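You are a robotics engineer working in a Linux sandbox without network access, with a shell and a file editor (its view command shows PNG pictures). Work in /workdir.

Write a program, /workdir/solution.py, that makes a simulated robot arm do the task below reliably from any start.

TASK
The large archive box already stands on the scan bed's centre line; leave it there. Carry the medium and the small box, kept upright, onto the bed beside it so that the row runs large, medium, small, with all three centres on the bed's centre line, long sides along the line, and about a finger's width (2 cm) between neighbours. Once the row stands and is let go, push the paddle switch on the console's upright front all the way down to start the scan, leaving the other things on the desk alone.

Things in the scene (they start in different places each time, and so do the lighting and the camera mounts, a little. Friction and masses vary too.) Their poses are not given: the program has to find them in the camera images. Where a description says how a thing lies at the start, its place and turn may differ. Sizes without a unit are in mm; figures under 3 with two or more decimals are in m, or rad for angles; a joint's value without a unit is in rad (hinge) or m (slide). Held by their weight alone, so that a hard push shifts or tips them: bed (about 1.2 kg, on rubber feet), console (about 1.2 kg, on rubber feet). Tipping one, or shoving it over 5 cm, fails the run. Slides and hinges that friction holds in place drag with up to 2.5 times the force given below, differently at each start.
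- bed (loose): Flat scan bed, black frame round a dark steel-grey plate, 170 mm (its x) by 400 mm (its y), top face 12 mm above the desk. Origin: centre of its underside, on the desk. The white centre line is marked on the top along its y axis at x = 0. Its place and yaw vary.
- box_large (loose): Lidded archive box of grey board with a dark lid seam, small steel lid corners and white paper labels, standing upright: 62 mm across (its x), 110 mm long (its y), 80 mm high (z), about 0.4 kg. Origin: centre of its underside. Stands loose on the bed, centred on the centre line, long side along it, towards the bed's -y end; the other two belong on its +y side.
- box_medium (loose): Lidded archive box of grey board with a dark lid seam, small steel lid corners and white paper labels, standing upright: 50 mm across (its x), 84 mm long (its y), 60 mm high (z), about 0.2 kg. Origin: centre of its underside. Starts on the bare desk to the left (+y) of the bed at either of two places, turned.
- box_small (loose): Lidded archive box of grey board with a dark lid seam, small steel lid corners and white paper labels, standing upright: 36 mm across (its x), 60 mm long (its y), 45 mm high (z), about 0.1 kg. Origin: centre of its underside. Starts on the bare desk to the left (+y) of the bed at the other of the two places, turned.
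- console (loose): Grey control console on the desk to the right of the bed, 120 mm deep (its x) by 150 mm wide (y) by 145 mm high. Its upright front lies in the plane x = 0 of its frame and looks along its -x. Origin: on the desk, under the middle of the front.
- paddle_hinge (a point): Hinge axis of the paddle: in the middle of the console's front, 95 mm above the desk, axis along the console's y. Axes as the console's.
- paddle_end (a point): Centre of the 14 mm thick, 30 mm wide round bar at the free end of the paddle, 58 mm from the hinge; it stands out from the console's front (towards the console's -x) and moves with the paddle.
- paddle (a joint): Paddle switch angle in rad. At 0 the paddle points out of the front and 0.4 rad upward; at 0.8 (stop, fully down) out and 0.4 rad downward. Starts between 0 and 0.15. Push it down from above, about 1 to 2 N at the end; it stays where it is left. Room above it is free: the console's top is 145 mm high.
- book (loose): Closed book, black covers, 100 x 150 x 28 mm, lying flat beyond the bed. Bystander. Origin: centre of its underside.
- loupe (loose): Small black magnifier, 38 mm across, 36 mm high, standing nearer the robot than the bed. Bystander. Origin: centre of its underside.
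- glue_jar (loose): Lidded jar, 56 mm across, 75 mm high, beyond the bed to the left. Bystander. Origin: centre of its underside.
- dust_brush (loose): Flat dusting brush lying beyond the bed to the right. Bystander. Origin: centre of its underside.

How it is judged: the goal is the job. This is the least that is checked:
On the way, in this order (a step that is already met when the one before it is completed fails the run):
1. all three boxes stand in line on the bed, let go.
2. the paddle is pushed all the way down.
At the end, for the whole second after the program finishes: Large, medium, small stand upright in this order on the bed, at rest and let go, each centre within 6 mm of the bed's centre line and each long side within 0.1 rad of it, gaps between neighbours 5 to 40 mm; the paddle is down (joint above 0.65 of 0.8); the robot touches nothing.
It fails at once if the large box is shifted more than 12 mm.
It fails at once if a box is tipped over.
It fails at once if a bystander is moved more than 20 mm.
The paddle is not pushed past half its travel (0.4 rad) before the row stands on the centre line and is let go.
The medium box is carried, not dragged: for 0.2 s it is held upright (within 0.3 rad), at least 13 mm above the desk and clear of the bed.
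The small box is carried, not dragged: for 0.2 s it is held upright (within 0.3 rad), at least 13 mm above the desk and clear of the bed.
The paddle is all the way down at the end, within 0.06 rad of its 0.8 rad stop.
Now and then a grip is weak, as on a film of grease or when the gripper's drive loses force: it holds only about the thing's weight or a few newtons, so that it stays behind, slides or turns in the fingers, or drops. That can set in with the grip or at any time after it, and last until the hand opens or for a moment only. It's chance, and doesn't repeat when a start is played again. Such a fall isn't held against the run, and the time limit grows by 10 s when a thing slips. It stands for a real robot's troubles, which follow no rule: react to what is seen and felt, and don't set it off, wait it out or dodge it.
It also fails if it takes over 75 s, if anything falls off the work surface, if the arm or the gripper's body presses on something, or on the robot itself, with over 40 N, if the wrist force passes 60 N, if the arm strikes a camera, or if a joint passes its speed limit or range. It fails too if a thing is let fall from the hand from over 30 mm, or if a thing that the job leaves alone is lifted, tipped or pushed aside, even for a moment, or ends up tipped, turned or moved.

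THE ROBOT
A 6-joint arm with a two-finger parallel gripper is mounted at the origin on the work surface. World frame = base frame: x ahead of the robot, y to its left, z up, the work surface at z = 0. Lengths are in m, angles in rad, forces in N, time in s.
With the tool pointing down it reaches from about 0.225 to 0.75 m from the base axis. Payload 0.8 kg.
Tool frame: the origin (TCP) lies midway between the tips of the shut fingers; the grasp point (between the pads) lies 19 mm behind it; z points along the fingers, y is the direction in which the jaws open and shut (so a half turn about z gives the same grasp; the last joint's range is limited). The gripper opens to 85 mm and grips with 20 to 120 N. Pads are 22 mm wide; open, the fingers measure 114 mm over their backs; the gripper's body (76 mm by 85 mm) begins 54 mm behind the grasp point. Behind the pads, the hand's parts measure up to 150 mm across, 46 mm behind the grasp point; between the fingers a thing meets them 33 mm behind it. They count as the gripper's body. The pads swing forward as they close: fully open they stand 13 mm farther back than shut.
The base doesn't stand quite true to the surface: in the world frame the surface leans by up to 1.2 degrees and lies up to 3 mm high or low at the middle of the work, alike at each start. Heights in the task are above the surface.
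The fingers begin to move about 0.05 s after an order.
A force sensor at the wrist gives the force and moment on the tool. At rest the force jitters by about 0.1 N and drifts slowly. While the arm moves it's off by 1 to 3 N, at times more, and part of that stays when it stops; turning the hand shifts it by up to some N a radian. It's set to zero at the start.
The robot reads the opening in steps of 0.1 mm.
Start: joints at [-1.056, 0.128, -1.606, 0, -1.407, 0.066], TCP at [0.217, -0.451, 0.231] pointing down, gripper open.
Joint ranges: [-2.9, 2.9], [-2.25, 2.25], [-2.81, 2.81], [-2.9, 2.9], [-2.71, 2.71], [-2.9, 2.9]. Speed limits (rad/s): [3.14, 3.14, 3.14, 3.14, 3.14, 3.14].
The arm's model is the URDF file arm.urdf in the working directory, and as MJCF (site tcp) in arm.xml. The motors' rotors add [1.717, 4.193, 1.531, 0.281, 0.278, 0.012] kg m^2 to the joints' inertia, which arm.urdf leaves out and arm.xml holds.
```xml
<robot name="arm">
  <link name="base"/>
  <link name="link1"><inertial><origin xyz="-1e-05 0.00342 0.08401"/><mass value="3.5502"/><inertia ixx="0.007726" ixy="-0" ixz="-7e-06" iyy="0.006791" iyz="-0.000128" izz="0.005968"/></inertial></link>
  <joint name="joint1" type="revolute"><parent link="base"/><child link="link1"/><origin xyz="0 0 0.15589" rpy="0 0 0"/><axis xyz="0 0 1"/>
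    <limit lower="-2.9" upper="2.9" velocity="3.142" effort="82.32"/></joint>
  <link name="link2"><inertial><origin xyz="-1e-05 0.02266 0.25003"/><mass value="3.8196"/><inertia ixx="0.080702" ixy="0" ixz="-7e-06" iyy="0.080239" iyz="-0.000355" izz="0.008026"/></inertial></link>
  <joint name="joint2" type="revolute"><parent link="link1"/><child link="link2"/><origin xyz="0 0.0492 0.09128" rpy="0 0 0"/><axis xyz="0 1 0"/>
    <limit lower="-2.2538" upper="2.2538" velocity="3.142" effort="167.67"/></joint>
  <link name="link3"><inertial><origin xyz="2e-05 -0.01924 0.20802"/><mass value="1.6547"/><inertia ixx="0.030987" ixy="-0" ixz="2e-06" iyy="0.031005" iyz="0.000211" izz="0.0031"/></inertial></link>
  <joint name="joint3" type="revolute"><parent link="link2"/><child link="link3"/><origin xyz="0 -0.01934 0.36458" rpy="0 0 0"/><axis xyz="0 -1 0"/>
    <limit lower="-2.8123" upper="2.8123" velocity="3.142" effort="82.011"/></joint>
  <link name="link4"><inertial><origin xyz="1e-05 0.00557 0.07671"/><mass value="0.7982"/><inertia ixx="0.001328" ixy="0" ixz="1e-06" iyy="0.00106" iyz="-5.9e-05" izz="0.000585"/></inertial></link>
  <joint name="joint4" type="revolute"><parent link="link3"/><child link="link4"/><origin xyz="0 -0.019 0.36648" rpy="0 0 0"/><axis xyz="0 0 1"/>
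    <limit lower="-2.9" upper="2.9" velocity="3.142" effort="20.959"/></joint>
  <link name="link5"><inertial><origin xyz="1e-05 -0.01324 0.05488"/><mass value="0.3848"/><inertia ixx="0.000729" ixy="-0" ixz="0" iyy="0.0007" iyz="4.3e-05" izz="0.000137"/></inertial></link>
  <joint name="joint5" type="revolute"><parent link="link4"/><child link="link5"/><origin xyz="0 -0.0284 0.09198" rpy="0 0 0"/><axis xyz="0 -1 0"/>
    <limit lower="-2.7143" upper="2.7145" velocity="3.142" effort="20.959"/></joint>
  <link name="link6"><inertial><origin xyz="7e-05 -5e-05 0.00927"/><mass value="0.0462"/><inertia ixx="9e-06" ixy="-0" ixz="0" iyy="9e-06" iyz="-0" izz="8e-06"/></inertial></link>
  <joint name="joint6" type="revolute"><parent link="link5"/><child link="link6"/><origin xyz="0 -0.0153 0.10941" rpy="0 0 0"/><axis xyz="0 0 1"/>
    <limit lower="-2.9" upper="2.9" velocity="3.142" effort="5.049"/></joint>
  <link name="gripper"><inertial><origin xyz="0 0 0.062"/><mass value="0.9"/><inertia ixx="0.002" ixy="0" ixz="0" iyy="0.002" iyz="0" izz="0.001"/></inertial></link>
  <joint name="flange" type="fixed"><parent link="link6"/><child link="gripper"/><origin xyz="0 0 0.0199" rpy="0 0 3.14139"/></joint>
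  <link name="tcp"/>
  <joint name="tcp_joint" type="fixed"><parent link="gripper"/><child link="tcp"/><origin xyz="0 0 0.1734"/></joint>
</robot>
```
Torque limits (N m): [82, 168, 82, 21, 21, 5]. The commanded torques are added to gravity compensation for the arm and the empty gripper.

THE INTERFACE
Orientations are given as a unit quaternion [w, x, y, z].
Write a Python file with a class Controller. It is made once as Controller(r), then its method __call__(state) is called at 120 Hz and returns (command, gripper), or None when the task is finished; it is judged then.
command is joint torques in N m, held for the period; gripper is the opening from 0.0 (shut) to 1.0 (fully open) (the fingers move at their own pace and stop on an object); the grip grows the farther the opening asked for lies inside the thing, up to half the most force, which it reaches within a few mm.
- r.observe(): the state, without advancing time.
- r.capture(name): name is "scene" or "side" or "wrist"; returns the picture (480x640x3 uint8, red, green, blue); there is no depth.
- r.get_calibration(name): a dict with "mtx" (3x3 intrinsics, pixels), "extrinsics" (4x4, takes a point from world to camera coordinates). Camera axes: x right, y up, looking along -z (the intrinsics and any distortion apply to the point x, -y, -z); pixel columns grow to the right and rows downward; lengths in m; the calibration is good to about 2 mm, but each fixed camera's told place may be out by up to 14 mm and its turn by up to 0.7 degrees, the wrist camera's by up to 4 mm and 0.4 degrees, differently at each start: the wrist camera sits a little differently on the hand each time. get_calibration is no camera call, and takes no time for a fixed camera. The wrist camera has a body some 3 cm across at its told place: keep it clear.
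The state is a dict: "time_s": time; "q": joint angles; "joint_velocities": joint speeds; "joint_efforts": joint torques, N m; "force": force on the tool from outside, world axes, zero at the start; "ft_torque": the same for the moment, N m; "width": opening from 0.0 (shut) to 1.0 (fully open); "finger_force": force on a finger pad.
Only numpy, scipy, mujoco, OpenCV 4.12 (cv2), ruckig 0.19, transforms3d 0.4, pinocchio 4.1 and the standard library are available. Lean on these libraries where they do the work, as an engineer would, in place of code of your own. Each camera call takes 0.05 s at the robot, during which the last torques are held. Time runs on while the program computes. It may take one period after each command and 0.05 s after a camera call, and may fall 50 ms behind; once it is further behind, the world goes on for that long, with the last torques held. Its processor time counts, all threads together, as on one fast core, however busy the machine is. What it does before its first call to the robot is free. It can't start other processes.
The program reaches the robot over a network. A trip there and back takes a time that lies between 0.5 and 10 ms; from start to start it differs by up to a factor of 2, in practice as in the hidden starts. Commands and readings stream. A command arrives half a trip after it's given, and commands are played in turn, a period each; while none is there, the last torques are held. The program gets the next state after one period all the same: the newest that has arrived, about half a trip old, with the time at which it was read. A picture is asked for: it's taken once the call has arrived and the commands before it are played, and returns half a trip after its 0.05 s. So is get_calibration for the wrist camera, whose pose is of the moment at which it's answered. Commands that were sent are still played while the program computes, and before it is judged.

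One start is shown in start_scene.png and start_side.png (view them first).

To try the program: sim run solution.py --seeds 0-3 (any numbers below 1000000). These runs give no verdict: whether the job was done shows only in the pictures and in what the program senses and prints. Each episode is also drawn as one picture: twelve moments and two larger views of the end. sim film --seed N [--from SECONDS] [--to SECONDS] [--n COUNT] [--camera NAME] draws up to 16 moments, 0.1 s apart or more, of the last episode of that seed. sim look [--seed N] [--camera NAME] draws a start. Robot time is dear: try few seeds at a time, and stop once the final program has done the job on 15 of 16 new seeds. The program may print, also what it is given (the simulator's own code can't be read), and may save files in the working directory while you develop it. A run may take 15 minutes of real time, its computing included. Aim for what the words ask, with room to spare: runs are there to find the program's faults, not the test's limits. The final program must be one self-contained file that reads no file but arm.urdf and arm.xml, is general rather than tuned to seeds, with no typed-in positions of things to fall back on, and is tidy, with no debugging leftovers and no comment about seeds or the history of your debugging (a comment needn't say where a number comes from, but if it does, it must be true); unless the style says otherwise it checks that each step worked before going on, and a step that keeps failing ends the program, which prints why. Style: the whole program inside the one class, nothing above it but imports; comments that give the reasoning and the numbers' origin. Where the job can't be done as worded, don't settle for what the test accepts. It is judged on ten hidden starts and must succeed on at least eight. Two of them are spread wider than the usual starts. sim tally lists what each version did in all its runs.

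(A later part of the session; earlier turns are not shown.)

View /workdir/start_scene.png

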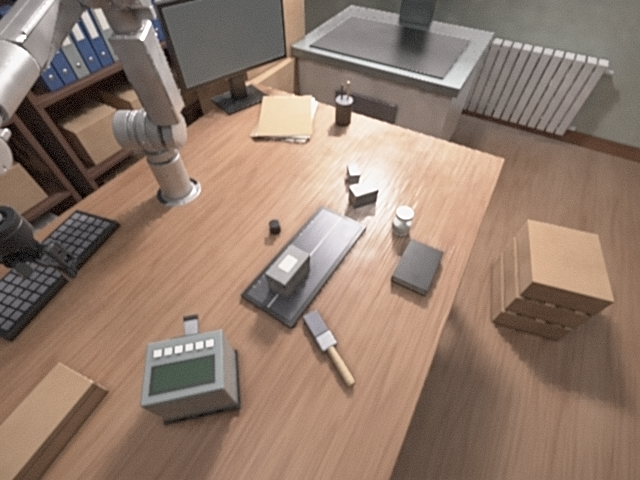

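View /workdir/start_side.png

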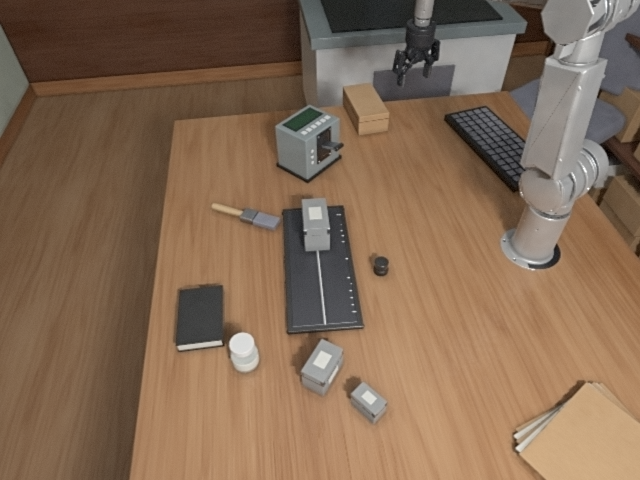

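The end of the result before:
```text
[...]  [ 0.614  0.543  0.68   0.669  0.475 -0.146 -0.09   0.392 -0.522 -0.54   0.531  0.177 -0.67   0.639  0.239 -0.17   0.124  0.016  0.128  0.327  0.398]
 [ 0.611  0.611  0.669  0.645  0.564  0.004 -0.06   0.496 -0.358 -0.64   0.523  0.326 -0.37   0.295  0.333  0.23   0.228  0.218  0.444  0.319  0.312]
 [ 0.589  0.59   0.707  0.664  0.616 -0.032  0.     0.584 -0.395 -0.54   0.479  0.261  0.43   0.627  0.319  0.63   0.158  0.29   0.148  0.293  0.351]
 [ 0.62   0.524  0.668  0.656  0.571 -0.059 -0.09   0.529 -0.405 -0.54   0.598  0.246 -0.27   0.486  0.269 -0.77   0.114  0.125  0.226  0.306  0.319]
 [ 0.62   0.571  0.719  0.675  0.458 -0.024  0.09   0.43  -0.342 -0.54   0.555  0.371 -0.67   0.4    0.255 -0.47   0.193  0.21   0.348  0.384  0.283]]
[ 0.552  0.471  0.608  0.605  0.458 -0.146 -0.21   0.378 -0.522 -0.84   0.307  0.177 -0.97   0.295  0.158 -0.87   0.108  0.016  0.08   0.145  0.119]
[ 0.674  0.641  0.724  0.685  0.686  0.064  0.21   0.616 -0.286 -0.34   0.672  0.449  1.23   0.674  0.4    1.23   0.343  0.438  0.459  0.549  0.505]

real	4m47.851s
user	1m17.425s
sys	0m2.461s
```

```bash
cd /workdir; cat > solution.py <<'E'
from collections import deque
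from itertools import product
from types import SimpleNamespace

import cv2
import mujoco
import numpy as np
from ruckig import ControlInterface, InputParameter, Ruckig, Trajectory
from scipy.interpolate import CubicSpline
from scipy.ndimage import map_coordinates
from scipy.optimize import least_squares
from scipy.spatial.transform import Rotation


class Controller:
    """Lines up the archive boxes on the scan bed, then pushes the paddle down.

    A fixed camera says roughly where things are. The wrist camera then sees each from close by,
    and one edge fit over all its pictures gives the things' poses, the camera's true mount and
    the desk's lean. Boxes are carried low and watched in the hand, so that one that slips has
    next to no way to fall, and is simply put down and gripped anew.

    A pose is [x, y, z, turn about x, about y, about z] in the desk's frame, in m and rad. The
    hand's pose has the axes of a box that it holds: x through the jaws, y towards the wrist
    camera, z up the fingers; its origin is the TCP. Steps that take time are generators that
    yield once per control period.
    """

    # From the task: across, along and high.
    SIZE = {
        "bed": (0.170, 0.400, 0.012),
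        "large": (0.062, 0.110, 0.080),
        "medium": (0.050, 0.084, 0.060),
        "small": (0.036, 0.060, 0.045),
        "console": (0.120, 0.150, 0.145),
    }
    ROW = ("large", "medium", "small")
    BED_TOP = 0.012
    JAR_TOP = 0.075  # the tallest bystander
    GAP = 0.020
    STROKE = 0.085
    FINGER = 0.0145  # thickness: (114 mm over the backs - 85 mm opening) / 2
    PAD = 0.022
    PERIOD = 1 / 120
    MASS = {"medium": 0.2, "small": 0.1}

    # How far the TCP goes below the lid. The pads then cover over 30 mm, more than the carrying
    # height, while the lid stays 12 mm short of the palm and the fingertips 9 mm above the desk.
    GRIP_DEPTH = {"medium": 0.040, "small": 0.036}
    CARRY = 0.024  # underside above the desk: 12 mm over the bed, and the task asks for 13 mm
    TRAVEL = 0.20  # TCP height that clears the console
    TRIES = 5

    # Joint friction, dry (N m) and viscous (N m s), from a regression on logged moves. Joint 4
    # has the same torque limit and rotor as joint 5 and gets its figures.
    DRY = np.array([1.15, 2.2, 1.23, 0.32, 0.32, 0.063])
    VISCOUS = np.array([0.9, 2.0, 0.95, 0.21, 0.21, 0.107])
    BANDWIDTH = 22.0  # rad/s, low enough for a period's hold plus a 10 ms network trip
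    LATENCY = 0.0125  # typical time from a reading to the middle of the torque that answers it

    HAND_TO_TOOL = np.array([[0, 1, 0, 0], [1, 0, 0, 0], [0, 0, -1, 0], [0, 0, 0, 1.0]])
    # The fingertips begin at row 290 of the wrist picture and the palm at row 410.
    ROWS_ABOVE_FINGERS = 288
    ROWS_ABOVE_PALM = 400
    # The obstacle chart: 1 m square.
    CELL = 0.004
    CELLS = 250
    # How far a fit may move a pose (one standard deviation): standing flat, or lying anyhow.
    FLAT = (0.05, 0.05, 0, 0, 0, 0.5)
    LOOSE = (0.05, 0.05, 0.01, 0.2, 0.2, 0.5)

    def __init__(self, r):
        cv2.setNumThreads(1)
        self.r = r
        self.model = mujoco.MjModel.from_xml_path("arm.xml")
        self.model.opt.gravity[:] = 0  # the robot compensates for gravity itself
        self.data = mujoco.MjData(self.model)

        # Rectangles on each thing's top: (centre x, y, z, size x, y, shade). Shade is 1 if it is
        # lighter than its surround, -1 if darker, 0 for the outline, where anything may lie
        # behind. Outlines are the task's; the rest was measured in wrist pictures.
        self.marks = {
            "bed": [(0, 0, 0.012, 0.170, 0.400, 0), (0, 0, 0.012, 0.0034, 0.370, 1)],  # centre line
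            "console": [(0.06, 0, 0.145, 0.120, 0.150, 0), (0.08, 0, 0.145, 0.056, 0.122, -1)]  # screen
            + [(0.028, 0.0204 * (k - 2.5), 0.149, 0.014, 0.014, 1) for k in range(6)],  # buttons
        }
        for name in self.ROW:
            w, l, h = self.SIZE[name]
            self.marks[name] = [(0, 0, h, w, l, 0), (0, 0, h, 0.5 * w, 0.4 * l, 1)]  # label
        self.edges = {name: self.sample_edges(marks) for name, marks in self.marks.items()}

        self.pose = {}
        self.mount = np.zeros(6)  # true wrist camera relative to the told one
        self.desk = np.zeros(6)  # desk in the robot's frame
        self.fixed_views = {}
        self.chart_centre = None
        self.in_sight, self.seen, self.votes = np.zeros((3, self.CELLS, self.CELLS))

        self.state = r.observe()
        self.q_set = np.array(self.state["q"])
        self.v_set, self.a_set, self.integral = np.zeros((3, 6))
        self.opening = self.STROKE
        self.payload = 0.0
        self.parked = False
        self.forces = deque(maxlen=5)
        self.camera_in_hand = np.linalg.inv(self.told_camera("wrist")[1] @ self.hand_frame(self.q_set))
        self.steps = self.run()

    def __call__(self, state):
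        self.state = state
        self.forces.append(state["force"])
        try:
            next(self.steps)
        except StopIteration:
            return None
        except RuntimeError as reason:
            print(f"Stopped: {reason}")
            return None
        return self.torques(), self.opening / self.STROKE

    # ------------------------------------------------------------------ the job

    def run(self):
        yield from self.survey()
        tries = dict.fromkeys(self.MASS, 0)
        name = "medium"
        while name:
            tries[name] += 1
            if tries[name] > self.TRIES:
                raise RuntimeError(f"the {name} box is not in its place after {self.TRIES} tries")
            yield from self.transfer(name)
            name = next((n for n in self.MASS if not self.in_place(n)), None)
            if name is None:
                yield from self.inspect_row()
                name = next((n for n in self.MASS if not self.in_place(n)), None)
        yield from self.push_paddle()

    def survey(self):
        """Find everything, and calibrate camera and desk on the way."""
        # The looks differ in yaw, which separates the mount's sideways error from the things'
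        # places, and in tilt, which separates its lengthwise error from the desk's height.
        def console_looks(pose):
            yaw = pose[5] - np.pi / 2
            return [(self.point(pose, (0, 0, 0.12)), yaw, 0.45, 0.31), (self.point(pose, (0.04, 0, 0.145)), yaw, 0, 0.26)]

        def bed_looks(pose):
            return [(self.point(pose, (0, -0.09, 0)), -2.8, 0.35, 0.40), (pose[:3], -np.pi / 2, 0, 0.40)]

        # The console is on the right and the boxes on the left; each search spans the arm's reach there.
        console_views = yield from self.find("console", (0.45, -0.35), 0.003, self.turns(np.pi, 0.1), console_looks)
        views = yield from self.find("bed", (0.5, 0), 0.004, self.turns(0.9, 0.03), bed_looks)
        bed = self.pose["bed"]
        if not self.spot(views[-1], "large", bed[:2], 0.2, self.BED_TOP, bed[5] + self.turns(0.1, 0.05)):
            raise RuntimeError("the large box is not seen on the bed")
        views.append((yield from self.look(self.point(bed, (-0.05, 0.22, 0)), 0, 0.35, 0.44)))
        for name in ("small", "medium"):
            views += yield from self.find(name, (0.48, 0.35), 0.002, self.turns(np.pi / 2, 0.1), self.box_looks(name))

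        sights = [(view, "console") for view in console_views] + list(product(views, ("bed", *self.ROW)))
        # The console is far from the rest, so its height is not tied quite to their plane.
        slack = dict.fromkeys(self.pose, self.FLAT) | {"console": (0.05, 0.05, 0.002, 0, 0, 0.5)}
        for name, share in self.fit(sights, slack, (10, 5, 2), calibrate=True).items():
            if share < 0.5:
                raise RuntimeError(f"the pictures disagree about where the {name} is")
        self.chart_centre = self.point(bed, (0, 0.2, self.CARRY))
        for view in views:
            self.chart(view)

    def find(self, name, centre, cell, yaws, looks):
        """Go and look where a fixed camera shows `name`; return the wrist views, taken at `looks(pose)`."""
        for camera in ("side", "scene"):
            yield from self.park()
            if camera not in self.fixed_views:
                self.fixed_views[camera] = self.capture(camera)
            score, guess = self.search(self.fixed_views[camera], name, centre, 0.3, 0, yaws, cell)
            if score < 0.25:  # even a half-hidden thing scores more
                continue
            views = []
            for look in looks(guess):
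                views.append((yield from self.look(*look)))
            if self.spot(views[-1], name, guess[:2], 0.06, 0, guess[5] + self.turns(0.25, 0.025)):
                return views
        raise RuntimeError(f"the {name} is not found")

    def box_looks(self, name):
        return lambda pose: [(self.point(pose, (0, 0, self.SIZE[name][2])), self.grip_yaw(pose[5]), 0, 0.26)]

    def locate(self, name):
        """Look for a box around where it should be. After a slip it may lie on the bed's edge."""
        last = self.pose[name].copy()
        aim, yaw, tilt, distance = self.box_looks(name)(last)[0]
        for rise, radius in ((0, 0.06), (0.08, 0.15), (0.16, 0.25)):
            view = yield from self.look(aim, yaw, tilt, distance + rise)
            for base in sorted((0, self.BED_TOP), key=lambda z: abs(z - last[2])):
                if self.spot(view, name, last[:2], radius, base, self.turns(np.pi / 2, 0.08), self.LOOSE):
                    pose = self.pose[name]
                    on_bed = self.over_bed(self.footprint(name, pose))
                    if on_bed.all() or not on_bed.any():
                        pose[2:5] = self.BED_TOP * on_bed.all(), 0, 0
                        self.fit([(view, name)], {name: self.FLAT}, (3, 2))
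                    self.chart(view)
                    return
        raise RuntimeError(f"the {name} box is not seen standing upright")

    def place_for(self, name):
        """The pose that a box belongs in, counted along the line from its neighbour."""
        before = self.ROW[self.ROW.index(name) - 1]
        along = self.on_bed(before)[1] + (self.SIZE[before][1] + self.SIZE[name][1]) / 2 + self.GAP
        return np.r_[self.point(self.pose["bed"], (0, along, self.BED_TOP)), 0, 0, self.pose["bed"][5]]

    def on_bed(self, name):
        return self.local(self.pose["bed"], self.pose[name][:3])

    def in_place(self, name):
        """Within about half of what the task allows."""
        place, pose = self.place_for(name), self.pose[name]
        across, along, _ = np.abs(self.local(place, pose[:3]))
        return across < 0.003 and along < 0.006 and abs(np.sin(pose[5] - place[5])) < 0.05

    def inspect_row(self):
        """Measure the boxes against the line in one picture, in which calibration errors cancel."""
        bed = self.pose["bed"]
        view = yield from self.look(self.point(self.pose["medium"], (0, -0.02, 0)), bed[5], 0, 0.42)
        slack = dict.fromkeys(self.ROW, self.FLAT) | {"bed": (0.003, 0.001, 0, 0, 0, 0.01)}
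        for name, share in self.fit(list(product([view], slack)), slack, (5, 2)).items():
            if share < 0.5:
                raise RuntimeError(f"the {name} is not seen where it should be in the row")

    def transfer(self, name):
        """One try at taking a box to its place. It ends with the hand empty and the box measured."""
        hand = self.here()
        if np.linalg.norm(hand[:2] - self.pose[name][:2]) > 0.15:
            yield from self.locate(name)
        yield from self.park()
        clearance = self.clearance_map(name)
        offset, opening = self.choose_grip(name, clearance)
        route = self.choose_route(name, clearance)
        if (yield from self.grip(name, offset, opening)):
            yield from self.carry(name, offset, route)
        yield from self.set_opening(opening)
        self.payload = 0.0
        # Straight up until the fingertips are above the tallest box.
        hand = self.here()
        yield from self.move([*hand[:2], max(hand[2], 0.11), *hand[3:]])
        yield from self.locate(name)

    def grip(self, name, offset, opening):
        """Close the jaws across a box; say whether they hold something of its width."""
        box = self.pose[name].copy()
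        box[4] = 0  # the jaws right a sideways lean by themselves
        width, _, height = self.SIZE[name]
        lid = self.point(self.pose[name], (0, 0, height))
        box[:3] += lid - self.point(box, (0, 0, height))
        hand = self.hand_for(box, offset)
        self.opening = opening
        yield from self.move(self.hand_for(box, (*offset[:2], height + 0.035)))
        yield from self.wait(0.1)
        if not (yield from self.move(hand, 0.1, self.touch(8.0))):
            print(f"The hand met something on its way down to the {name} box.")
            return False
        # 8 mm inside the box gives the full grip.
        yield from self.set_opening(width - 0.008)
        return abs(self.width() - width) < 0.003

    def carry(self, name, offset, route):
        """Take the held box along `route` and stand it down: at the end, or on the way if it slips."""
        slipped = self.slip_watch(name, offset)
        hands = np.array([self.hand_for(pose, offset) for pose in route])
        self.payload = self.MASS[name]
        bumped = self.touch(10.0)
        held = yield from self.move(hands[0], 0.1, slipped)
        yield from self.wait(0.1)
        # 0.2 m/s is about half the speed at which a dropped small box could topple.
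        held = held and (yield from self.follow(hands[1:], 0.2, lambda: slipped() or bumped()))
        if held and route[-1, 2] > self.CARRY:
            held = yield from self.move(self.hand_for([*route[-1, :2], self.CARRY, *route[-1, 3:]], offset), 0.1)
        if not held:
            print(f"The {name} box slipped; it will be gripped anew.")
            yield from self.leave_edge(name, route, hands)

        hand = self.here()
        box = np.r_[self.point(hand, np.negative(offset)), 0, 0, hand[5]]
        box[2] = self.BED_TOP * self.over_bed(box[None, :3])[0]
        self.pose[name] = box
        if self.width() < self.SIZE[name][0] - 0.004:
            return  # it has fallen out of the fingers
        # Go 2 mm past the expected height or until the support pushes back; a box that has slid
        # down in the fingers arrives early. 25 mm/s keeps the overshoot to about 1 mm.
        yield from self.wait(0.15)
        box[2] -= 0.002
        yield from self.move(self.hand_for(box, offset), 0.025, self.touch(4.0))
        box[2] += 0.002

    def leave_edge(self, name, route, hands):
        """Don't stand a box half on the bed: go on if its centre is over it, else go back."""
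        if self.width() < self.SIZE[name][0] - 0.004:
            return
        now = np.linalg.norm(hands[:, :2] - self.here()[:2], axis=1).argmin()
        onward = self.over_bed(route[now : now + 1, :3])[0]
        order = range(now, len(route)) if onward else range(now, -1, -1)
        for k in order:
            if (self.over_bed(self.footprint(name, route[k], 0.003)) == onward).all():
                if k != now:
                    yield from self.move(hands[k], 0.06, self.touch(6.0))
                return

    def slip_watch(self, name, offset):
        """A test of whether the box still sits in the hand as it does now."""
        self.pose[name] = np.r_[np.negative(offset), 0, 0, 0]
        slack = {name: (0.002, 0.01, 0.01, 0.1, 0.02, 0.02)}
        corners = self.corners(name)

        def measure(reaches):
            view = self.capture("wrist", in_hand=True)
            share = self.fit([(view, name)], slack, reaches)[name]
            return share, self.point(self.pose[name], corners)

        share, gripped = measure((10, 3))
        if share < 0.5:
            return lambda: True
        last = self.state["time_s"]

        def slipped():
            nonlocal last
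            if self.width() < self.SIZE[name][0] - 0.004 or self.state["finger_force"] < 8.0:
                return True
            # A picture freezes the torques for 0.05 s, so the servo gets twice that in between.
            if self.state["time_s"] - last < 0.1:
                return False
            share, now = measure((6, 2))
            last = self.state["time_s"]
            return share < 0.5 or np.linalg.norm(now - gripped, axis=1).max() > 0.004

        return slipped

    def push_paddle(self):
        """Press the paddle's bar down along its arc with shut fingertips until the stop is felt."""
        console = self.pose["console"]

        def tip(angle):
            # Hinge 95 mm up, arm 58 mm, bar radius 7 mm. The tip sits 3 mm outboard of the bar,
            # so that its inner edge misses the blade once that slopes down.
            rise = 0.4 - angle
            point = self.point(console, (-0.058 * np.cos(rise) - 0.003, 0, 0.102 + 0.058 * np.sin(rise)))
            return np.r_[point, 0, 0, console[5] - np.pi / 2]

        def arc(start, end):
            return [tip(angle) for angle in np.linspace(start, end, 9)[1:]]

        above = tip(-0.15)
        above[2] = self.TRAVEL
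        self.opening = 0.0
        yield from self.move(above)
        for _ in range(3):
            yield from self.move(tip(-0.15), 0.25)
            yield from self.wait(0.25)
            rest = self.force()[2]
            drag = deque(maxlen=60)

            def jammed():
                # The paddle drags with 5 N at most, and about 11 N would lift the console's back.
                drag.append(self.force()[2] - rest)
                return drag[-1] > 9.0

            free = yield from self.follow(arc(-0.15, 0.66), 0.04, jammed)
            stop = rest + np.percentile(drag, 75) + 2.5
            # Creep on to at most 5 mm past where the stop should be.
            felt = free and not (yield from self.follow(arc(0.66, 0.9), 0.008, lambda: self.force()[2] > stop))
            short = self.here()[2] - tip(0.8)[2]
            yield from self.move(above, 0.25)
            if felt and short < 0.002:
                yield from self.park()
                return
        raise RuntimeError("the paddle's stop was not felt at the height where it should be")

    # ------------------------------------------------------------------ keeping clear

    def chart(self, view):
        """Add a picture's votes on which cells hold something other than bare desk."""
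        red, green, blue = cv2.split(view.image)
        light = red + green + blue
        warmth = (red - blue) / (light + 1)
        sky = slice(0, view.rows)
        # Wood stays brown in shadow, whereas the bystanders are white, grey or black.
        odd = (warmth < 0.4 * np.median(warmth[sky])) | (light < 0.25 * np.median(light[sky]))
        free = ~self.silhouettes(view, ("bed", *self.ROW))
        layers = np.dstack([np.ones_like(free), free, free & odd]).astype(np.float32)
        top, _ = self.rectify(view, layers, self.chart_centre, 0, self.CELL, self.CELLS, 0)
        self.in_sight += top[..., 0]
        self.seen += top[..., 1]
        self.votes += top[..., 2]

    def clearance_map(self, name):
        """A function giving the distance from points to the nearest thing that `name` could hit."""
        # Glare and the smear of a tall thing move from view to view; the thing itself stays.
        blocked = (self.votes > 0.6 * self.seen) & (self.seen > 0.5)
        blocked = cv2.morphologyEx(blocked.astype(np.uint8), cv2.MORPH_OPEN, np.ones((3, 3), np.uint8))
        blocked[self.in_sight < 0.5] = 1

        def cells(points):
            return (points[..., :2] - self.chart_centre[:2]) / self.CELL + (self.CELLS - 1) / 2

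        for other in set(self.ROW) - {name}:
            outline = np.round(cells(self.footprint(other, self.pose[other]))).astype(np.int32)
            cv2.fillConvexPoly(blocked, cv2.convexHull(outline), 1)
        outside, inside = (cv2.distanceTransform(m, cv2.DIST_L2, cv2.DIST_MASK_PRECISE) for m in (1 - blocked, blocked))
        distance = (outside - inside) * self.CELL
        return lambda points: map_coordinates(distance, np.moveaxis(cells(points), -1, 0)[::-1], order=1)

    def choose_grip(self, name, clearance):
        """The TCP's place in the box's frame and the opening: the roomiest grip that keeps clear."""
        width, length, height = self.SIZE[name]
        box = self.pose[name]
        box[3:] = self.turned(box)
        options = []
        for shift, (margin, shallower) in product((0, length / 6, -length / 6), ((0.010, 0), (0.005, 0), (0.005, 0.008))):
            offset = np.array([0, shift, height - self.GRIP_DEPTH[name] + shallower])
            opening = width + 2 * margin
            tips = self.point(box, offset + self.rectangle(opening + 2 * self.FINGER, self.PAD))
            offset[2] += max(0, (self.BED_TOP * self.over_bed(tips) + 0.006 - tips[:, 2]).max())
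            # The hand widens from the pads' upper end, 38 mm behind the TCP, by 18 mm a side up
            # to 65 mm behind it. What counts is its width at the top of the jar.
            flare = np.interp(self.JAR_TOP - box[2] - offset[2], (0.038, 0.065), (0, 0.018))
            span = self.rectangle(opening + 2 * (self.FINGER + flare), 0.036)
            room = clearance(self.point(box, offset + span)).min()
            options.append((min(room, 0.008), offset, opening))
        return max(options, key=lambda option: option[0])[1:]

    def choose_route(self, name, clearance):
        """Box poses along a low curve to its place; over the top only if there is no way round."""
        start, goal = self.pose[name].copy(), self.place_for(name)
        start[3:5] = 0
        s = np.linspace(0, 1, 41)[:, None]
        straight = start + s * (goal - start)
        width, length, _ = self.SIZE[name]
        load = np.r_[self.rectangle(width, length), self.rectangle(width + 2 * self.FINGER + 0.01, self.PAD)]
        swept = np.array([self.point(pose, load)[:, :2] for pose in straight])

        # Candidates are the straight line bowed out by a parabola, in any direction.
        grid = np.linspace(-0.12, 0.12, 13)
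        bows = np.array(list(product(grid, grid)))[:, None] * (4 * s * (1 - s))
        room = clearance(swept + bows[:, :, None]).min(axis=2)
        tracks = straight[:, :2] + bows
        cost = np.linalg.norm(np.diff(tracks, axis=1), axis=2).sum(axis=1) + 0.1 * np.linalg.norm(bows[:, 20], axis=1)
        cost += np.clip(0.03 - room, 0, None).sum(axis=1)
        reach = np.linalg.norm(tracks, axis=2)
        usable = room.min(axis=1) > min(0.008, room[0, 0] - 0.002, room[0, -1] - 0.002)
        usable &= (reach.min(axis=1) > min(0.27, reach[0, 0] - 0.005)) & (reach.max(axis=1) < max(0.74, reach[0, [0, -1]].max() + 0.005))
        if usable.any():
            straight[:, :2] = tracks[np.where(usable, cost, np.inf).argmin()]
        straight[:, 2] = self.CARRY if usable.any() else self.JAR_TOP + self.CARRY
        return straight

    def over_bed(self, points):
        return (np.abs(self.local(self.pose["bed"], points)[:, :2]) < np.divide(self.SIZE["bed"][:2], 2)).all(axis=1)

    def footprint(self, name, pose, margin=0.0):
        width, length, _ = self.SIZE[name]
        return self.point(pose, self.rectangle(width + 2 * margin, length + 2 * margin))

    # ------------------------------------------------------------------ seeing

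    def told_camera(self, camera):
        """Intrinsics, and world to camera in OpenCV's axes."""
        calibration = self.r.get_calibration(camera)
        return np.array(calibration["mtx"]), np.diag([1.0, -1, -1, 1]) @ calibration["extrinsics"]

    def capture(self, camera, in_hand=False):
        """A picture with its camera. In an `in_hand` view poses count from the hand, not the desk."""
        image = cv2.GaussianBlur(self.r.capture(camera).astype(np.float32), (0, 0), 0.7)
        view = SimpleNamespace(image=image, wrist=camera == "wrist", in_hand=in_hand, rows=len(image))
        if in_hand:
            view.K, view.E, view.rows = self.wrist_K, np.linalg.inv(self.camera_in_hand), self.ROWS_ABOVE_PALM
        else:
            view.K, view.E = self.told_camera(camera)
            if view.wrist:
                self.wrist_K, view.rows = view.K, self.ROWS_ABOVE_FINGERS
        self.state = self.r.observe()
        return view

    def look(self, aim, yaw, tilt, distance):
        """Take a wrist picture with `aim` straight down the hand's axis from the camera."""
        pose = np.array([0, 0, 0, tilt, 0, yaw], float)
        pose[:3] = aim - self.point(pose, self.camera_in_hand[:3, 3] - (0, 0, distance))
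        # At this height the arm reaches less far; the picture is wide enough to hang back.
        pose[:2] *= np.clip(np.hypot(*pose[:2]), 0.27, 0.68) / np.hypot(*pose[:2])
        yield from self.move(pose)
        yield from self.wait(0.15)
        yield from self.park()
        return self.capture("wrist")

    def camera(self, view):
        mount = self.frame(self.mount) if view.wrist else np.eye(4)
        return mount @ view.E if view.in_hand else mount @ view.E @ self.frame(self.desk)

    @staticmethod
    def project(K, to_camera, points):
        rays = (points @ to_camera[:3, :3].T + to_camera[:3, 3]) @ K.T
        return rays[:, :2] / np.maximum(rays[:, 2:], 0.01)

    def rectify(self, view, image, centre, yaw, cell, cells, border):
        """The picture as a square plan of the level plane through `centre`, and plan to desk."""
        c, s, middle = cell * np.cos(yaw), cell * np.sin(yaw), (cells - 1) / 2
        plan = np.array([[c, -s, centre[0] - middle * (c - s)], [s, c, centre[1] - middle * (s + c)], [0, 0, centre[2]], [0, 0, 1]])
        flags = cv2.WARP_INVERSE_MAP | cv2.INTER_LINEAR
        homography = view.K @ self.camera(view)[:3] @ plan
        return cv2.warpPerspective(image[: view.rows], homography, (cells, cells), flags=flags, borderValue=(border,) * 3), plan

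    def silhouettes(self, view, names):
        """The pixels that these things cover, with a rim of 3 px."""
        mask = np.zeros(view.image.shape[:2], np.uint8)
        for name in set(names) & set(self.pose):
            pixels = self.project(view.K, self.camera(view), self.point(self.pose[name], self.corners(name)))
            cv2.fillConvexPoly(mask, cv2.convexHull(np.round(pixels).astype(np.int32)), 1)
        return cv2.dilate(mask, np.ones((7, 7), np.uint8)) > 0

    def search(self, view, name, centre, radius, base, yaws, cell):
        """The best (score, pose) for a thing standing at height `base`; a true match scores about 0.6.

        The picture is rectified to the height of the thing's top, once per yaw. Its marks then lie
        along rows and columns, and integral images sum the edges under them at all places at once.
        """
        marks = self.marks[name]
        pad = int(max(max(abs(x) + w / 2, abs(y) + l / 2) for x, y, _, w, l, _ in marks) / cell) + 3
        span = 2 * int(radius / cell) + 1
        logarithm = np.log(view.image + 20)  # contrast then doesn't depend on the lighting
        mean = np.full((1, 3), 1 / 3, np.float32)
        best = (-np.inf, None)
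        for yaw in yaws:
            top, plan = self.rectify(view, logarithm, (*centre, base + self.SIZE[name][2]), yaw, cell, span + 2 * pad, np.nan)
            top = cv2.GaussianBlur(top, (0, 0), 0.8)
            slopes = [cv2.patchNaNs(cv2.Sobel(top, cv2.CV_32F, 1 - axis, axis, scale=1 / 8), 0) for axis in (0, 1)]
            sizes = [cv2.sqrt(cv2.transform(slope * slope, mean)) for slope in slopes]
            scale = 1 / (cv2.magnitude(*sizes) + 0.02)  # any edge well above the wood grain counts as 1
            # Indexed [shaded][axis]: an edge of any colour, or a step in brightness with its sign.
            maps = [[sizes[0] - sizes[1], sizes[1] - sizes[0]], [cv2.transform(slope, mean) for slope in slopes]]
            sums = [[cv2.integral(edge * scale, sdepth=cv2.CV_32F) for edge in pair] for pair in maps]
            total, count = np.zeros((2, span, span), np.float32), np.zeros(2)
            for x, y, _, w, l, shade in marks:
                x0, x1, y0, y1 = (pad + round(end / cell) for end in (x - w / 2, x + w / 2, y - l / 2, y + l / 2))
                if x0 == x1:  # a line thinner than a cell
                    x0, x1 = x0 - 1, x1 + 1
                sides = ((0, 1, x0, x0, y0, y1), (0, -1, x1, x1, y0, y1), (1, 1, x0, x1, y0, y0), (1, -1, x0, x1, y1, y1))
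                for axis, sign, u0, u1, v0, v1 in sides:
                    a, b, c, d = (sums[abs(shade)][axis][v : v + span, u : u + span] for v, u in product((v0, v1 + 1), (u0, u1 + 1)))
                    total[abs(shade)] += (sign * shade or 1) * (a - b - c + d)
                    count[abs(shade)] += u1 - u0 + v1 - v0 + 1
            _, score, _, (u, v) = cv2.minMaxLoc((total[0] / count[0] + total[1] / count[1]) / 2)
            if score > best[0]:
                best = (score, np.array([*(plan @ (u + pad, v + pad, 1))[:2], base, 0, 0, yaw]))
        return best

    def spot(self, view, name, centre, radius, base, yaws, slack=FLAT):
        """Search a wrist picture for a thing and fit its pose; say whether it is really there."""
        score, self.pose[name] = self.search(view, name, centre, radius, base, yaws, 0.002)
        # Until the calibration is done, the thing's height takes up the camera's error.
        slack = np.maximum(slack, (0, 0, 0.005, 0.01, 0.01, 0))
        found = score > 0.3 and self.fit([(view, name)], {name: slack}, (6, 3, 2))[name] > 0.6
        if not slack[3] > 0.01:
            self.pose[name][2:5] = base, 0, 0
        return found

    @staticmethod
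    def sample_edges(marks):
        """Rows of [point, outward normal, shade] along the marks' sides, short of the corners."""
        rows = []
        for x, y, z, w, l, shade in marks:
            for nx, ny, depth, length in ((1, 0, w, l), (-1, 0, w, l), (0, 1, l, w), (0, -1, l, w)):
                half = length / 2 - 0.003
                for s in np.linspace(-half, half, int(np.clip(length / 0.004, 3, 30)) if half > 0 else 0):
                    rows.append((x + nx * depth / 2 - ny * s, y + ny * depth / 2 + nx * s, z, nx, ny, 0, shade))
        return np.array(rows)

    def match(self, view, name, reach):
        """Pair the thing's edge points with the strongest edge within `reach` px across each."""
        to_camera = self.camera(view) @ self.frame(self.pose[name])
        points, outward, shade = self.edges[name][:, :3], self.edges[name][:, 3:6], self.edges[name][:, 6]
        pixels = self.project(view.K, to_camera, points)
        along = self.project(view.K, to_camera, points + 1e-3 * np.cross(outward, (0, 0, 1))) - pixels
        normals = np.c_[along[:, 1], -along[:, 0]] / np.linalg.norm(along, axis=1, keepdims=True)
        # Where a side wall shows, the outline is faint and has the lid's seam next to it.
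        wall_shows = np.sum((np.linalg.inv(to_camera)[:3, 3] - points) * outward, axis=1) > 0
        visible = ((shade != 0) | ~wall_shows) & (pixels > 4).all(axis=1) & (pixels < (636, view.rows - 2)).all(axis=1)
        if name == "bed":
            columns, rows = pixels[visible].astype(int).T
            visible[visible] = ~self.silhouettes(view, self.ROW)[rows, columns]
        if visible.sum() < 10:
            return None
        points, pixels, normals, shade = points[visible], pixels[visible], normals[visible], shade[visible]

        steps = np.arange(-reach - 1, reach + 1.1, 0.5)
        across = (pixels[:, None] + steps[:, None] * normals[:, None]).astype(np.float32)
        profile = cv2.remap(view.image, across, None, cv2.INTER_LINEAR, borderMode=cv2.BORDER_REPLICATE)
        drop = profile[:, :-2] - profile[:, 2:]
        strength = np.where(shade[:, None] == 0, np.sqrt((drop**2).mean(axis=2)), shade[:, None] * drop.mean(axis=2))
        peak = strength[:, 1:-1].argmax(axis=1) + 1
        a, b, c = (strength[np.arange(len(peak)), peak + k] for k in (-1, 0, 1))
        good = (b > 5) & (b >= a) & (b >= c)  # 5 grey levels per px is above the noise
        shift = steps[peak + 1] + 0.25 * (a - c) / np.minimum(a - 2 * b + c, -1e-6)  # top of a parabola
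        pixels = pixels + shift[:, None] * normals
        return SimpleNamespace(view=view, name=name, points=points[good], pixels=pixels[good], normals=normals[good],
                               marked=shade[good] != 0, expected=np.count_nonzero(shade))

    def fit(self, sights, slack, reaches, calibrate=False):
        """Refine the poses named in `slack` on the (view, name) pairs, matching anew for each reach.

        Returns for each thing the share of its marks' edge points that were found within 1.5 px.
        """
        blocks, sigma = [self.pose[name] for name in slack], list(slack.values())
        if calibrate:
            # The task's bounds: 4 mm and 0.4 degrees for the mount, 1.2 degrees for the desk.
            blocks += [self.mount, self.desk]
            sigma += [(0.003,) * 3 + (0.005,) * 3, (0, 0, 0.01, 0.015, 0.015, 0)]
        prior, sigma = np.concatenate(blocks), np.concatenate(sigma)
        free = sigma > 0

        def errors(change, matches):
            values = prior.copy()
            values[free] += change * sigma[free]
            for block, value in zip(blocks, values.reshape(-1, 6)):
                block[:] = value
            frames = {name: self.frame(self.pose[name]) for name in slack}
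            return [np.sum((self.project(m.view.K, self.camera(m.view) @ frames[m.name], m.points) - m.pixels) * m.normals, axis=1)
                    for m in matches]

        def residuals(change, matches):
            # A Cauchy loss with a 0.5 px scale on the edges; the priors stay quadratic.
            error = np.concatenate([np.zeros(0), *errors(change, matches)]) / 0.5
            return np.r_[0.5 * np.sign(error) * np.sqrt(np.log1p(error**2)), change]

        change = np.zeros(free.sum())
        for reach in reaches:
            matches = [m for m in (self.match(view, name, reach) for view, name in sights) if m]
            change = least_squares(residuals, change, args=(matches,), method="lm", ftol=1e-3, max_nfev=12 * (len(change) + 1)).x
            final = errors(change, matches)
        found, expected = dict.fromkeys(slack, 0), dict.fromkeys(slack, 0)
        for m, error in zip(matches, final):
            found[m.name] += np.count_nonzero(m.marked & (np.abs(error) < 1.5))
            expected[m.name] += m.expected
        return {name: found[name] / max(expected[name], 8) for name in slack}

    # ------------------------------------------------------------------ moving

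    def move(self, goal, speed=0.5, guard=None):
        return (yield from self.follow(np.linspace(self.here(), goal, 13)[1:], speed, guard))

    def follow(self, poses, speed, guard=None):
        """Take the hand through `poses`, braking if `guard()` turns true; say whether it arrived."""
        joints = [self.q_set]
        for pose in poses:
            joints.append(self.inverse_kinematics(pose, joints[-1]))
        knots = np.linspace(0, 1, len(joints))
        path = CubicSpline(knots, joints)
        # One coordinate runs from 0 to 1 along the path. Its limits keep the joints under 2 rad/s
        # (of 3.14) and 5 rad/s^2, and the hand under `speed`, which it reaches in 0.3 s.
        turn = np.abs(path(knots, 1)).max() + 1e-6
        length = np.linalg.norm(np.diff(np.r_[[self.here()], poses][:, :3], axis=0), axis=1).max() * len(poses) + 1e-6
        limits = InputParameter(1)
        limits.target_position = [1.0]
        limits.max_velocity = [min(speed / length, 2.0 / turn)]
        limits.max_acceleration = [min(np.clip(speed / 0.3, 0.4, 1.3) / length, 5.0 / turn)]
        limits.max_jerk = [8 * limits.max_acceleration[0]]
        timing = Trajectory(1)
        Ruckig(1).calculate(limits, timing)

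        # The clock starts from a state that was read after all the computing.
        yield from self.wait(2 * self.PERIOD)
        start, arrived, progress = self.state["time_s"], True, timing.at_time(0)
        while True:
            tripped = arrived and guard is not None and guard()
            elapsed = self.state["time_s"] - start + self.PERIOD
            progress = timing.at_time(min(elapsed, timing.duration))
            (s,), (v,), (a,) = progress
            self.q_set, self.v_set, self.a_set = path(s), path(s, 1) * v, path(s, 1) * a + path(s, 2) * v**2
            arrived = arrived and not tripped
            if elapsed >= timing.duration:
                self.v_set, self.a_set = np.zeros((2, 6))
                return arrived
            if tripped:
                limits.current_position, limits.current_velocity, limits.current_acceleration = progress
                limits.control_interface = ControlInterface.Velocity
                limits.max_acceleration = [2 * limits.max_acceleration[0]]
                limits.max_jerk = [6 * limits.max_jerk[0]]
                Ruckig(1).calculate(limits, timing)
                start = self.state["time_s"] + self.PERIOD
            yield

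    def wait(self, seconds):
        for _ in range(round(seconds / self.PERIOD)):
            yield

    def park(self):
        """Leave the arm to its joint friction. The last torques are held while the program
        computes, and a servo torque would make it creep."""
        self.parked = True
        yield
        self.parked = False

    def set_opening(self, opening):
        """Move the fingers and wait until they have come to rest."""
        self.opening = opening
        widths = deque(maxlen=15)  # longer than their 0.05 s delay
        for _ in self.wait(1.5):
            yield
            widths.append(self.width())
            if len(widths) == widths.maxlen and np.ptp(widths) < 0.0003:
                break
        if self.width() < opening - 0.003:
            raise RuntimeError("the fingers don't open")

    def width(self):
        return self.state["width"] * self.STROKE

    def force(self):
        return np.mean(self.forces, axis=0)

    def touch(self, newtons):
        """A test of whether the force has changed by this much; the sensor's zero wanders."""
        rest = self.force()
        return lambda: np.linalg.norm(self.force() - rest) > newtons

    def torques(self):
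        """Computed torque with friction and payload fed forward."""
        model, data = self.model, self.data
        data.qpos[:], data.qvel[:] = self.state["q"], self.v_set
        mujoco.mj_forward(model, data)
        jacobian, inertia = np.zeros((3, 6)), np.zeros((6, 6))
        mujoco.mj_jacSite(model, data, jacobian, None, 0)
        weight = jacobian[2] * 9.81 * self.payload
        if self.parked:
            return weight
        mujoco.mj_fullM(model, data, inertia)
        # The setpoint is for when the torque acts, so the reading is held against an earlier one.
        error = self.q_set - self.LATENCY * self.v_set - self.state["q"]
        rate = self.v_set - self.LATENCY * self.a_set - self.state["joint_velocities"]
        w = self.BANDWIDTH
        # The integral is only there for what the friction and payload figures miss.
        self.integral = np.clip(self.integral + inertia @ error * 0.15 * w**3 * self.PERIOD, -1.5 * self.DRY, 1.5 * self.DRY)
        friction = self.DRY * np.tanh(self.v_set / 0.01) + self.VISCOUS * self.v_set
        return inertia @ (self.a_set + w * w * error + 1.7 * w * rate) + data.qfrc_bias + self.integral + friction + weight

    def hand_frame(self, q):
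        """The hand in the robot's frame."""
        self.data.qpos[:] = q
        mujoco.mj_kinematics(self.model, self.data)
        tool = np.eye(4)
        tool[:3, :3], tool[:3, 3] = self.data.site_xmat[0].reshape(3, 3), self.data.site_xpos[0]
        return tool @ self.HAND_TO_TOOL.T

    def here(self):
        """The hand's commanded pose."""
        hand = np.linalg.inv(self.frame(self.desk)) @ self.hand_frame(self.q_set)
        pose = np.r_[hand[:3, 3], Rotation.from_matrix(hand[:3, :3]).as_euler("xyz")]
        # Count whole turns as the joints do: pointing down, yaw = joint 1 - joint 6 - pi/2.
        pose[5] += 2 * np.pi * round((self.q_set[0] - self.q_set[5] - np.pi / 2 - pose[5]) / (2 * np.pi))
        return pose

    def inverse_kinematics(self, pose, q):
        goal, jacobian = self.frame(self.desk) @ self.frame(pose), np.zeros((6, 6))
        for _ in range(12):
            hand = self.hand_frame(q)
            error = np.r_[goal[:3, 3] - hand[:3, 3], cv2.Rodrigues(goal[:3, :3] @ hand[:3, :3].T)[0].ravel()]
            if np.abs(error).max() < 1e-6 and (np.abs(q) < self.model.jnt_range[:, 1] - 0.05).all():
                return q
            mujoco.mj_comPos(self.model, self.data)
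            mujoco.mj_jacSite(self.model, self.data, jacobian[:3], jacobian[3:], 0)
            q = q + np.linalg.solve(jacobian, error)
        raise RuntimeError(f"the pose {np.round(pose, 3)} is out of reach")

    # ------------------------------------------------------------------ geometry

    @staticmethod
    def frame(pose):
        matrix = np.eye(4)
        matrix[:3, :3], matrix[:3, 3] = euler2mat(*pose[3:]), pose[:3]
        return matrix

    def point(self, pose, points):
        """Points given in the frame at `pose`, in the desk's frame."""
        matrix = self.frame(pose)
        return points @ matrix[:3, :3].T + matrix[:3, 3]

    def local(self, pose, points):
        """Points given in the desk's frame, in the frame at `pose`."""
        matrix = self.frame(pose)
        return (points - matrix[:3, 3]) @ matrix[:3, :3]

    def hand_for(self, box, offset):
        return np.r_[self.point(box, offset), box[3:]]

    @staticmethod
    def grip_yaw(yaw):
        """A box is the same after a half turn; of the two yaws, this keeps joint 6 in its range."""
        return (yaw + 1.9) % np.pi - 1.9

    def turned(self, box):
        """A box's angles with its yaw made the grip's; a half turn reverses its leans."""
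        yaw = self.grip_yaw(box[5])
        return *(box[3:5] * np.cos(yaw - box[5])), yaw

    def corners(self, name):
        w, l, h = self.SIZE[name]
        return np.array(list(product((-w / 2, w / 2), (-l / 2, l / 2), (0, h))))

    @staticmethod
    def rectangle(width, length):
        """16 points round a level rectangle."""
        grid = np.array(list(product(np.linspace(-1, 1, 5), repeat=2)))
        rim = grid[np.abs(grid).max(axis=1) == 1]
        return np.c_[rim * (width / 2, length / 2), np.zeros(len(rim))]

    @staticmethod
    def turns(limit, step):
        return np.arange(-limit, limit + step / 2, step)
E
python - <<'E'
t=open('/workdir/solution.py').read()
t=t.replace("from scipy.spatial.transform import Rotation\n","from transforms3d.euler import euler2mat, mat2euler\n").replace('Rotation.from_matrix(hand[:3, :3]).as_euler("xyz")','mat2euler(hand[:3, :3])')
open('/workdir/solution.py','w').write(t)
E
cat > dev/hooks.py <<'E'

import pickle, os, time, traceback
Base = Controller
class Controller(Base):
    def __init__(s, r):
        np.set_printoptions(precision=4, suppress=True, linewidth=170)
        s.log=[]; s.shots=[]; s.maps=[]; s.watch=[]
        super().__init__(r)
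    def T(s): return '%5.2f' % s.state['time_s']
    def __call__(s, st):
        try: out = super().__call__(st)
        except Exception:
            traceback.print_exc(); out=None
        if out is None:
            s.save(); return None
        s.log.append(np.r_[s.state['time_s'], s.state['q'], s.state['joint_velocities'], s.q_set, s.v_set, s.a_set, out[0], st['force'], st['width']*85, st['finger_force'], s.hand_frame(s.state['q'])[:3,3]])
        return out
    def save(s):
        tag='%d_%d'%(round(s.pose['bed'][0]*100),round(s.pose['bed'][1]*100)) if 'bed' in s.pose else 'x'
        for v,p,t in s.shots: v.image=v.image.astype(np.uint8)
        pickle.dump(dict(log=np.array(s.log),shots=s.shots,maps=s.maps,mount=s.mount,desk=s.desk,pose=s.pose,cih=s.camera_in_hand), open(f'data/run_{tag}.pkl','wb')); print('saved',tag,s.T())
    def capture(s, *a, **k):
        v=super().capture(*a, **k); s.shots.append([v,None,s.state['time_s']]); return v
    def search(s, view, name, *a):
        o=super().search(view,name,*a)
        if VERBOSE: print(s.T(),'search',name,round(o[0],2),o[1][[0,1,5]])
        return o
    def fit(s, sights, slack, reaches, calibrate=False):
        t=time.process_time(); o=super().fit(sights,slack,reaches,calibrate); t=time.process_time()-t
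        s.shots[-1][1]=({k:v.copy() for k,v in s.pose.items()},s.mount.copy(),s.desk.copy())
        if sights[0][0].in_hand: s.watch.append(np.r_[s.state['time_s'],list(o.values())[0],t,s.pose[sights[0][1]]])
        elif VERBOSE or len(slack)>1: print(s.T(),'fit',{k:round(float(v),2) for k,v in o.items()},'%.2fs'%t, s.pose[sights[0][1]] if len(slack)==1 else '')
        if calibrate: print('mount',s.mount,'desk',s.desk[2:5],'console',s.pose['console'],'large on bed',s.on_bed('large'))
        return o
    def choose_grip(s,name,c):
        o=super().choose_grip(name,c); print(s.T(),'grip',name,o,s.pose[name]); return o
    def choose_route(s,name,c):
        o=super().choose_route(name,c); g=(np.mgrid[:250,:250].transpose(1,2,0)[...,::-1]-124.5)*.004+s.chart_centre[:2]
        s.maps.append((name,c(g).astype(np.float32),o,s.chart_centre,{k:v.copy() for k,v in s.pose.items()}))
        if o[0,2]>.03: print('HIGH route')
        return o
    def carry(s,name,*a):
        s.watch=[]; print(s.T(),'width',s.width(),'ff',s.state['finger_force']); yield from super().carry(name,*a); W=np.array(s.watch)
        print(s.T(),'watch n',len(W),'min share %.2f'%W[:,1].min(),'cpu %.3f'%W[:,2].max(),'first',W[0,3:],'dev',np.abs(W[:,3:]-W[0,3:]).max(0))
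        if np.abs(W[:,3:6]-W[0,3:6]).max()>.002 or W[:,1].min()<.6: print(W[-5:])
    def report(s,n): return (n,(s.local(s.place_for(n),s.pose[n][:3])[:2]*1000).round(1),round(float(np.sin(s.pose[n][5]-s.pose['bed'][5])),3))
    def transfer(s,name):
        yield from super().transfer(name); print(s.T(),'after',*s.report(name))
    def inspect_row(s):
        yield from super().inspect_row(); print(s.T(),'ROW',*s.report('medium'),*s.report('small'),'large',(s.on_bed('large')*1000).round(1))
    def push_paddle(s):
        k=len(s.log); yield from super().push_paddle(); L=np.array(s.log[k:]); i=L[:,-1].argmin()
        p=s.local(s.pose['console'],s.local(s.desk,L[i,-3:])); print(s.T(),'paddle low point',p*1000,'nominal z 79.4; Fz there',L[i-20:i+5,39].max()-np.median(L[-20:,39]))
        c=s.pose['console']; yield from s.look(s.point(c,(-.04,0,.09)),c[5]-np.pi/2+1.1,.6,.30); s.shots[-1][1]=(s.pose,s.mount,s.desk)
E
cat > dev/go.sh <<'E'
#!/bin/bash
# usage: go.sh seeds verbose [extra file]
cd /workdir; (cat solution.py; echo "VERBOSE=${2:-0}"; cat dev/hooks.py; [ -n "$3" ] && cat $3) > dev/traced.py; sim run dev/traced.py --seeds $1
E
chmod +x dev/go.sh; dev/go.sh 0 1
```

```text
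seed 0: ran (31.9 s, 1.57 s of it while the program computed)
  peaks (forces smoothed over 0.04 s; joint_speed as a share of its limit): {'wrist_N': 14.62, 'joint_speed': 0.62}
  printed:
     0.06 search console 0.56 [ 0.4081 -0.4156 -0.8416]
     2.57 search console 0.73 [ 0.4121 -0.4175 -0.8916]
     2.57 fit {'console': 0.91} 0.03s [ 0.4129 -0.4185  0.0017  0.0016 -0.0031 -0.8843]
     2.58 search bed 0.6 [ 0.4763 -0.0727 -0.21  ]
     6.05 search bed 0.58 [ 0.4792 -0.0793 -0.185 ]
     6.05 fit {'bed': 0.62} 0.04s [ 0.4788 -0.0797  0.0012 -0.0045  0.0023 -0.1945]
     6.05 search large 0.75 [ 0.4638 -0.1664 -0.1945]
     6.05 fit {'large': 1.0} 0.04s [ 0.4628 -0.1668  0.0143 -0.0023  0.0017 -0.1915]
     7.85 search small 0.65 [ 0.5934  0.4008 -0.5708]
     9.58 search small 0.73 [ 0.5967  0.3913 -0.5958]
     9.58 fit {'small': 1.0} 0.02s [ 0.5962  0.3914 -0.0049 -0.0002  0.0001 -0.5842]
     9.59 search medium 0.67 [ 0.4191  0.3534 -0.7708]
    11.05 search medium 0.77 [ 0.4207  0.3463 -0.7708]
    11.05 fit {'medium': 1.0} 0.02s [ 0.4211  0.3465 -0.0024 -0.0001  0.0002 -0.7838]
    11.05 fit {'console': 0.95, 'bed': 1.0, 'large': 1.0, 'small': 1.0, 'medium': 1.0} 0.60s 
    mount [ 0.0009  0.002   0.0075  0.0029 -0.0033  0.003 ] desk [ 0.0116 -0.0093  0.0096] console [ 0.4134 -0.422  -0.0021  0.      0.     -0.8813] large on bed [ 0.0007 -0.0851  0.012 ]
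    11.40 grip medium (array([0.  , 0.  , 0.02]), 0.07) [ 0.4227  0.3486  0.      0.      0.     -0.7799]
    13.69 width 0.04898946135831382 ff 65.46045541763306
    17.71 watch n 21 min share 1.00 cpu 0.026 first [-0.0002 -0.0025 -0.0196 -0.0312 -0.0049  0.0061] dev [0.0015 0.0009 0.0006 0.0079 0.0231 0.0051]
    19.62 search medium 0.77 [ 0.4851 -0.0518 -0.2108]
    19.62 fit {'medium': 1.0} 0.04s [ 0.4857 -0.0526  0.0146 -0.0062  0.0046 -0.1827]
    19.62 fit {'medium': 1.0} 0.01s [ 0.486  -0.0522  0.012   0.      0.     -0.1829]
    19.62 after medium [-1.  -0.2] 0.006
    21.36 search small 0.74 [ 0.5974  0.394  -0.6108]
    21.36 fit {'small': 1.0} 0.02s [ 0.5989  0.394  -0.0002  0.0193 -0.0322 -0.5834]
    21.36 fit {'small': 1.0} 0.01s [ 0.5973  0.394   0.      0.      0.     -0.5826]
    21.42 grip small (array([0.   , 0.   , 0.009]), 0.055999999999999994) [ 0.5973  0.394   0.      0.      0.     -0.5826]
    23.68 width 0.03493161592505855 ff 63.65617632865906
    27.49 watch n 20 min share 1.00 cpu 0.028 first [-0.0003 -0.002  -0.0089 -0.0346 -0.0034  0.0025] dev [0.0009 0.0014 0.001  0.0163 0.0193 0.0218]
    29.42 search small 0.74 [ 0.5024  0.0384 -0.2108]
    29.42 fit {'small': 1.0} 0.02s [ 0.5013  0.0378  0.0158 -0.0169  0.042  -0.1786]
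    29.42 fit {'small': 1.0} 0.01s [ 0.5033  0.0381  0.012   0.      0.     -0.1767]
    29.42 after small [-1.1 -0.1] 0.013
    30.52 fit {'large': 1.0, 'medium': 1.0, 'small': 1.0, 'bed': 0.0} 0.07s 
    Stopped: the bed is not seen where it should be in the row
    saved 48_-8 30.52
seed 0 drawn, picture: /workdir/pics/film_9_0.png
1 run
```

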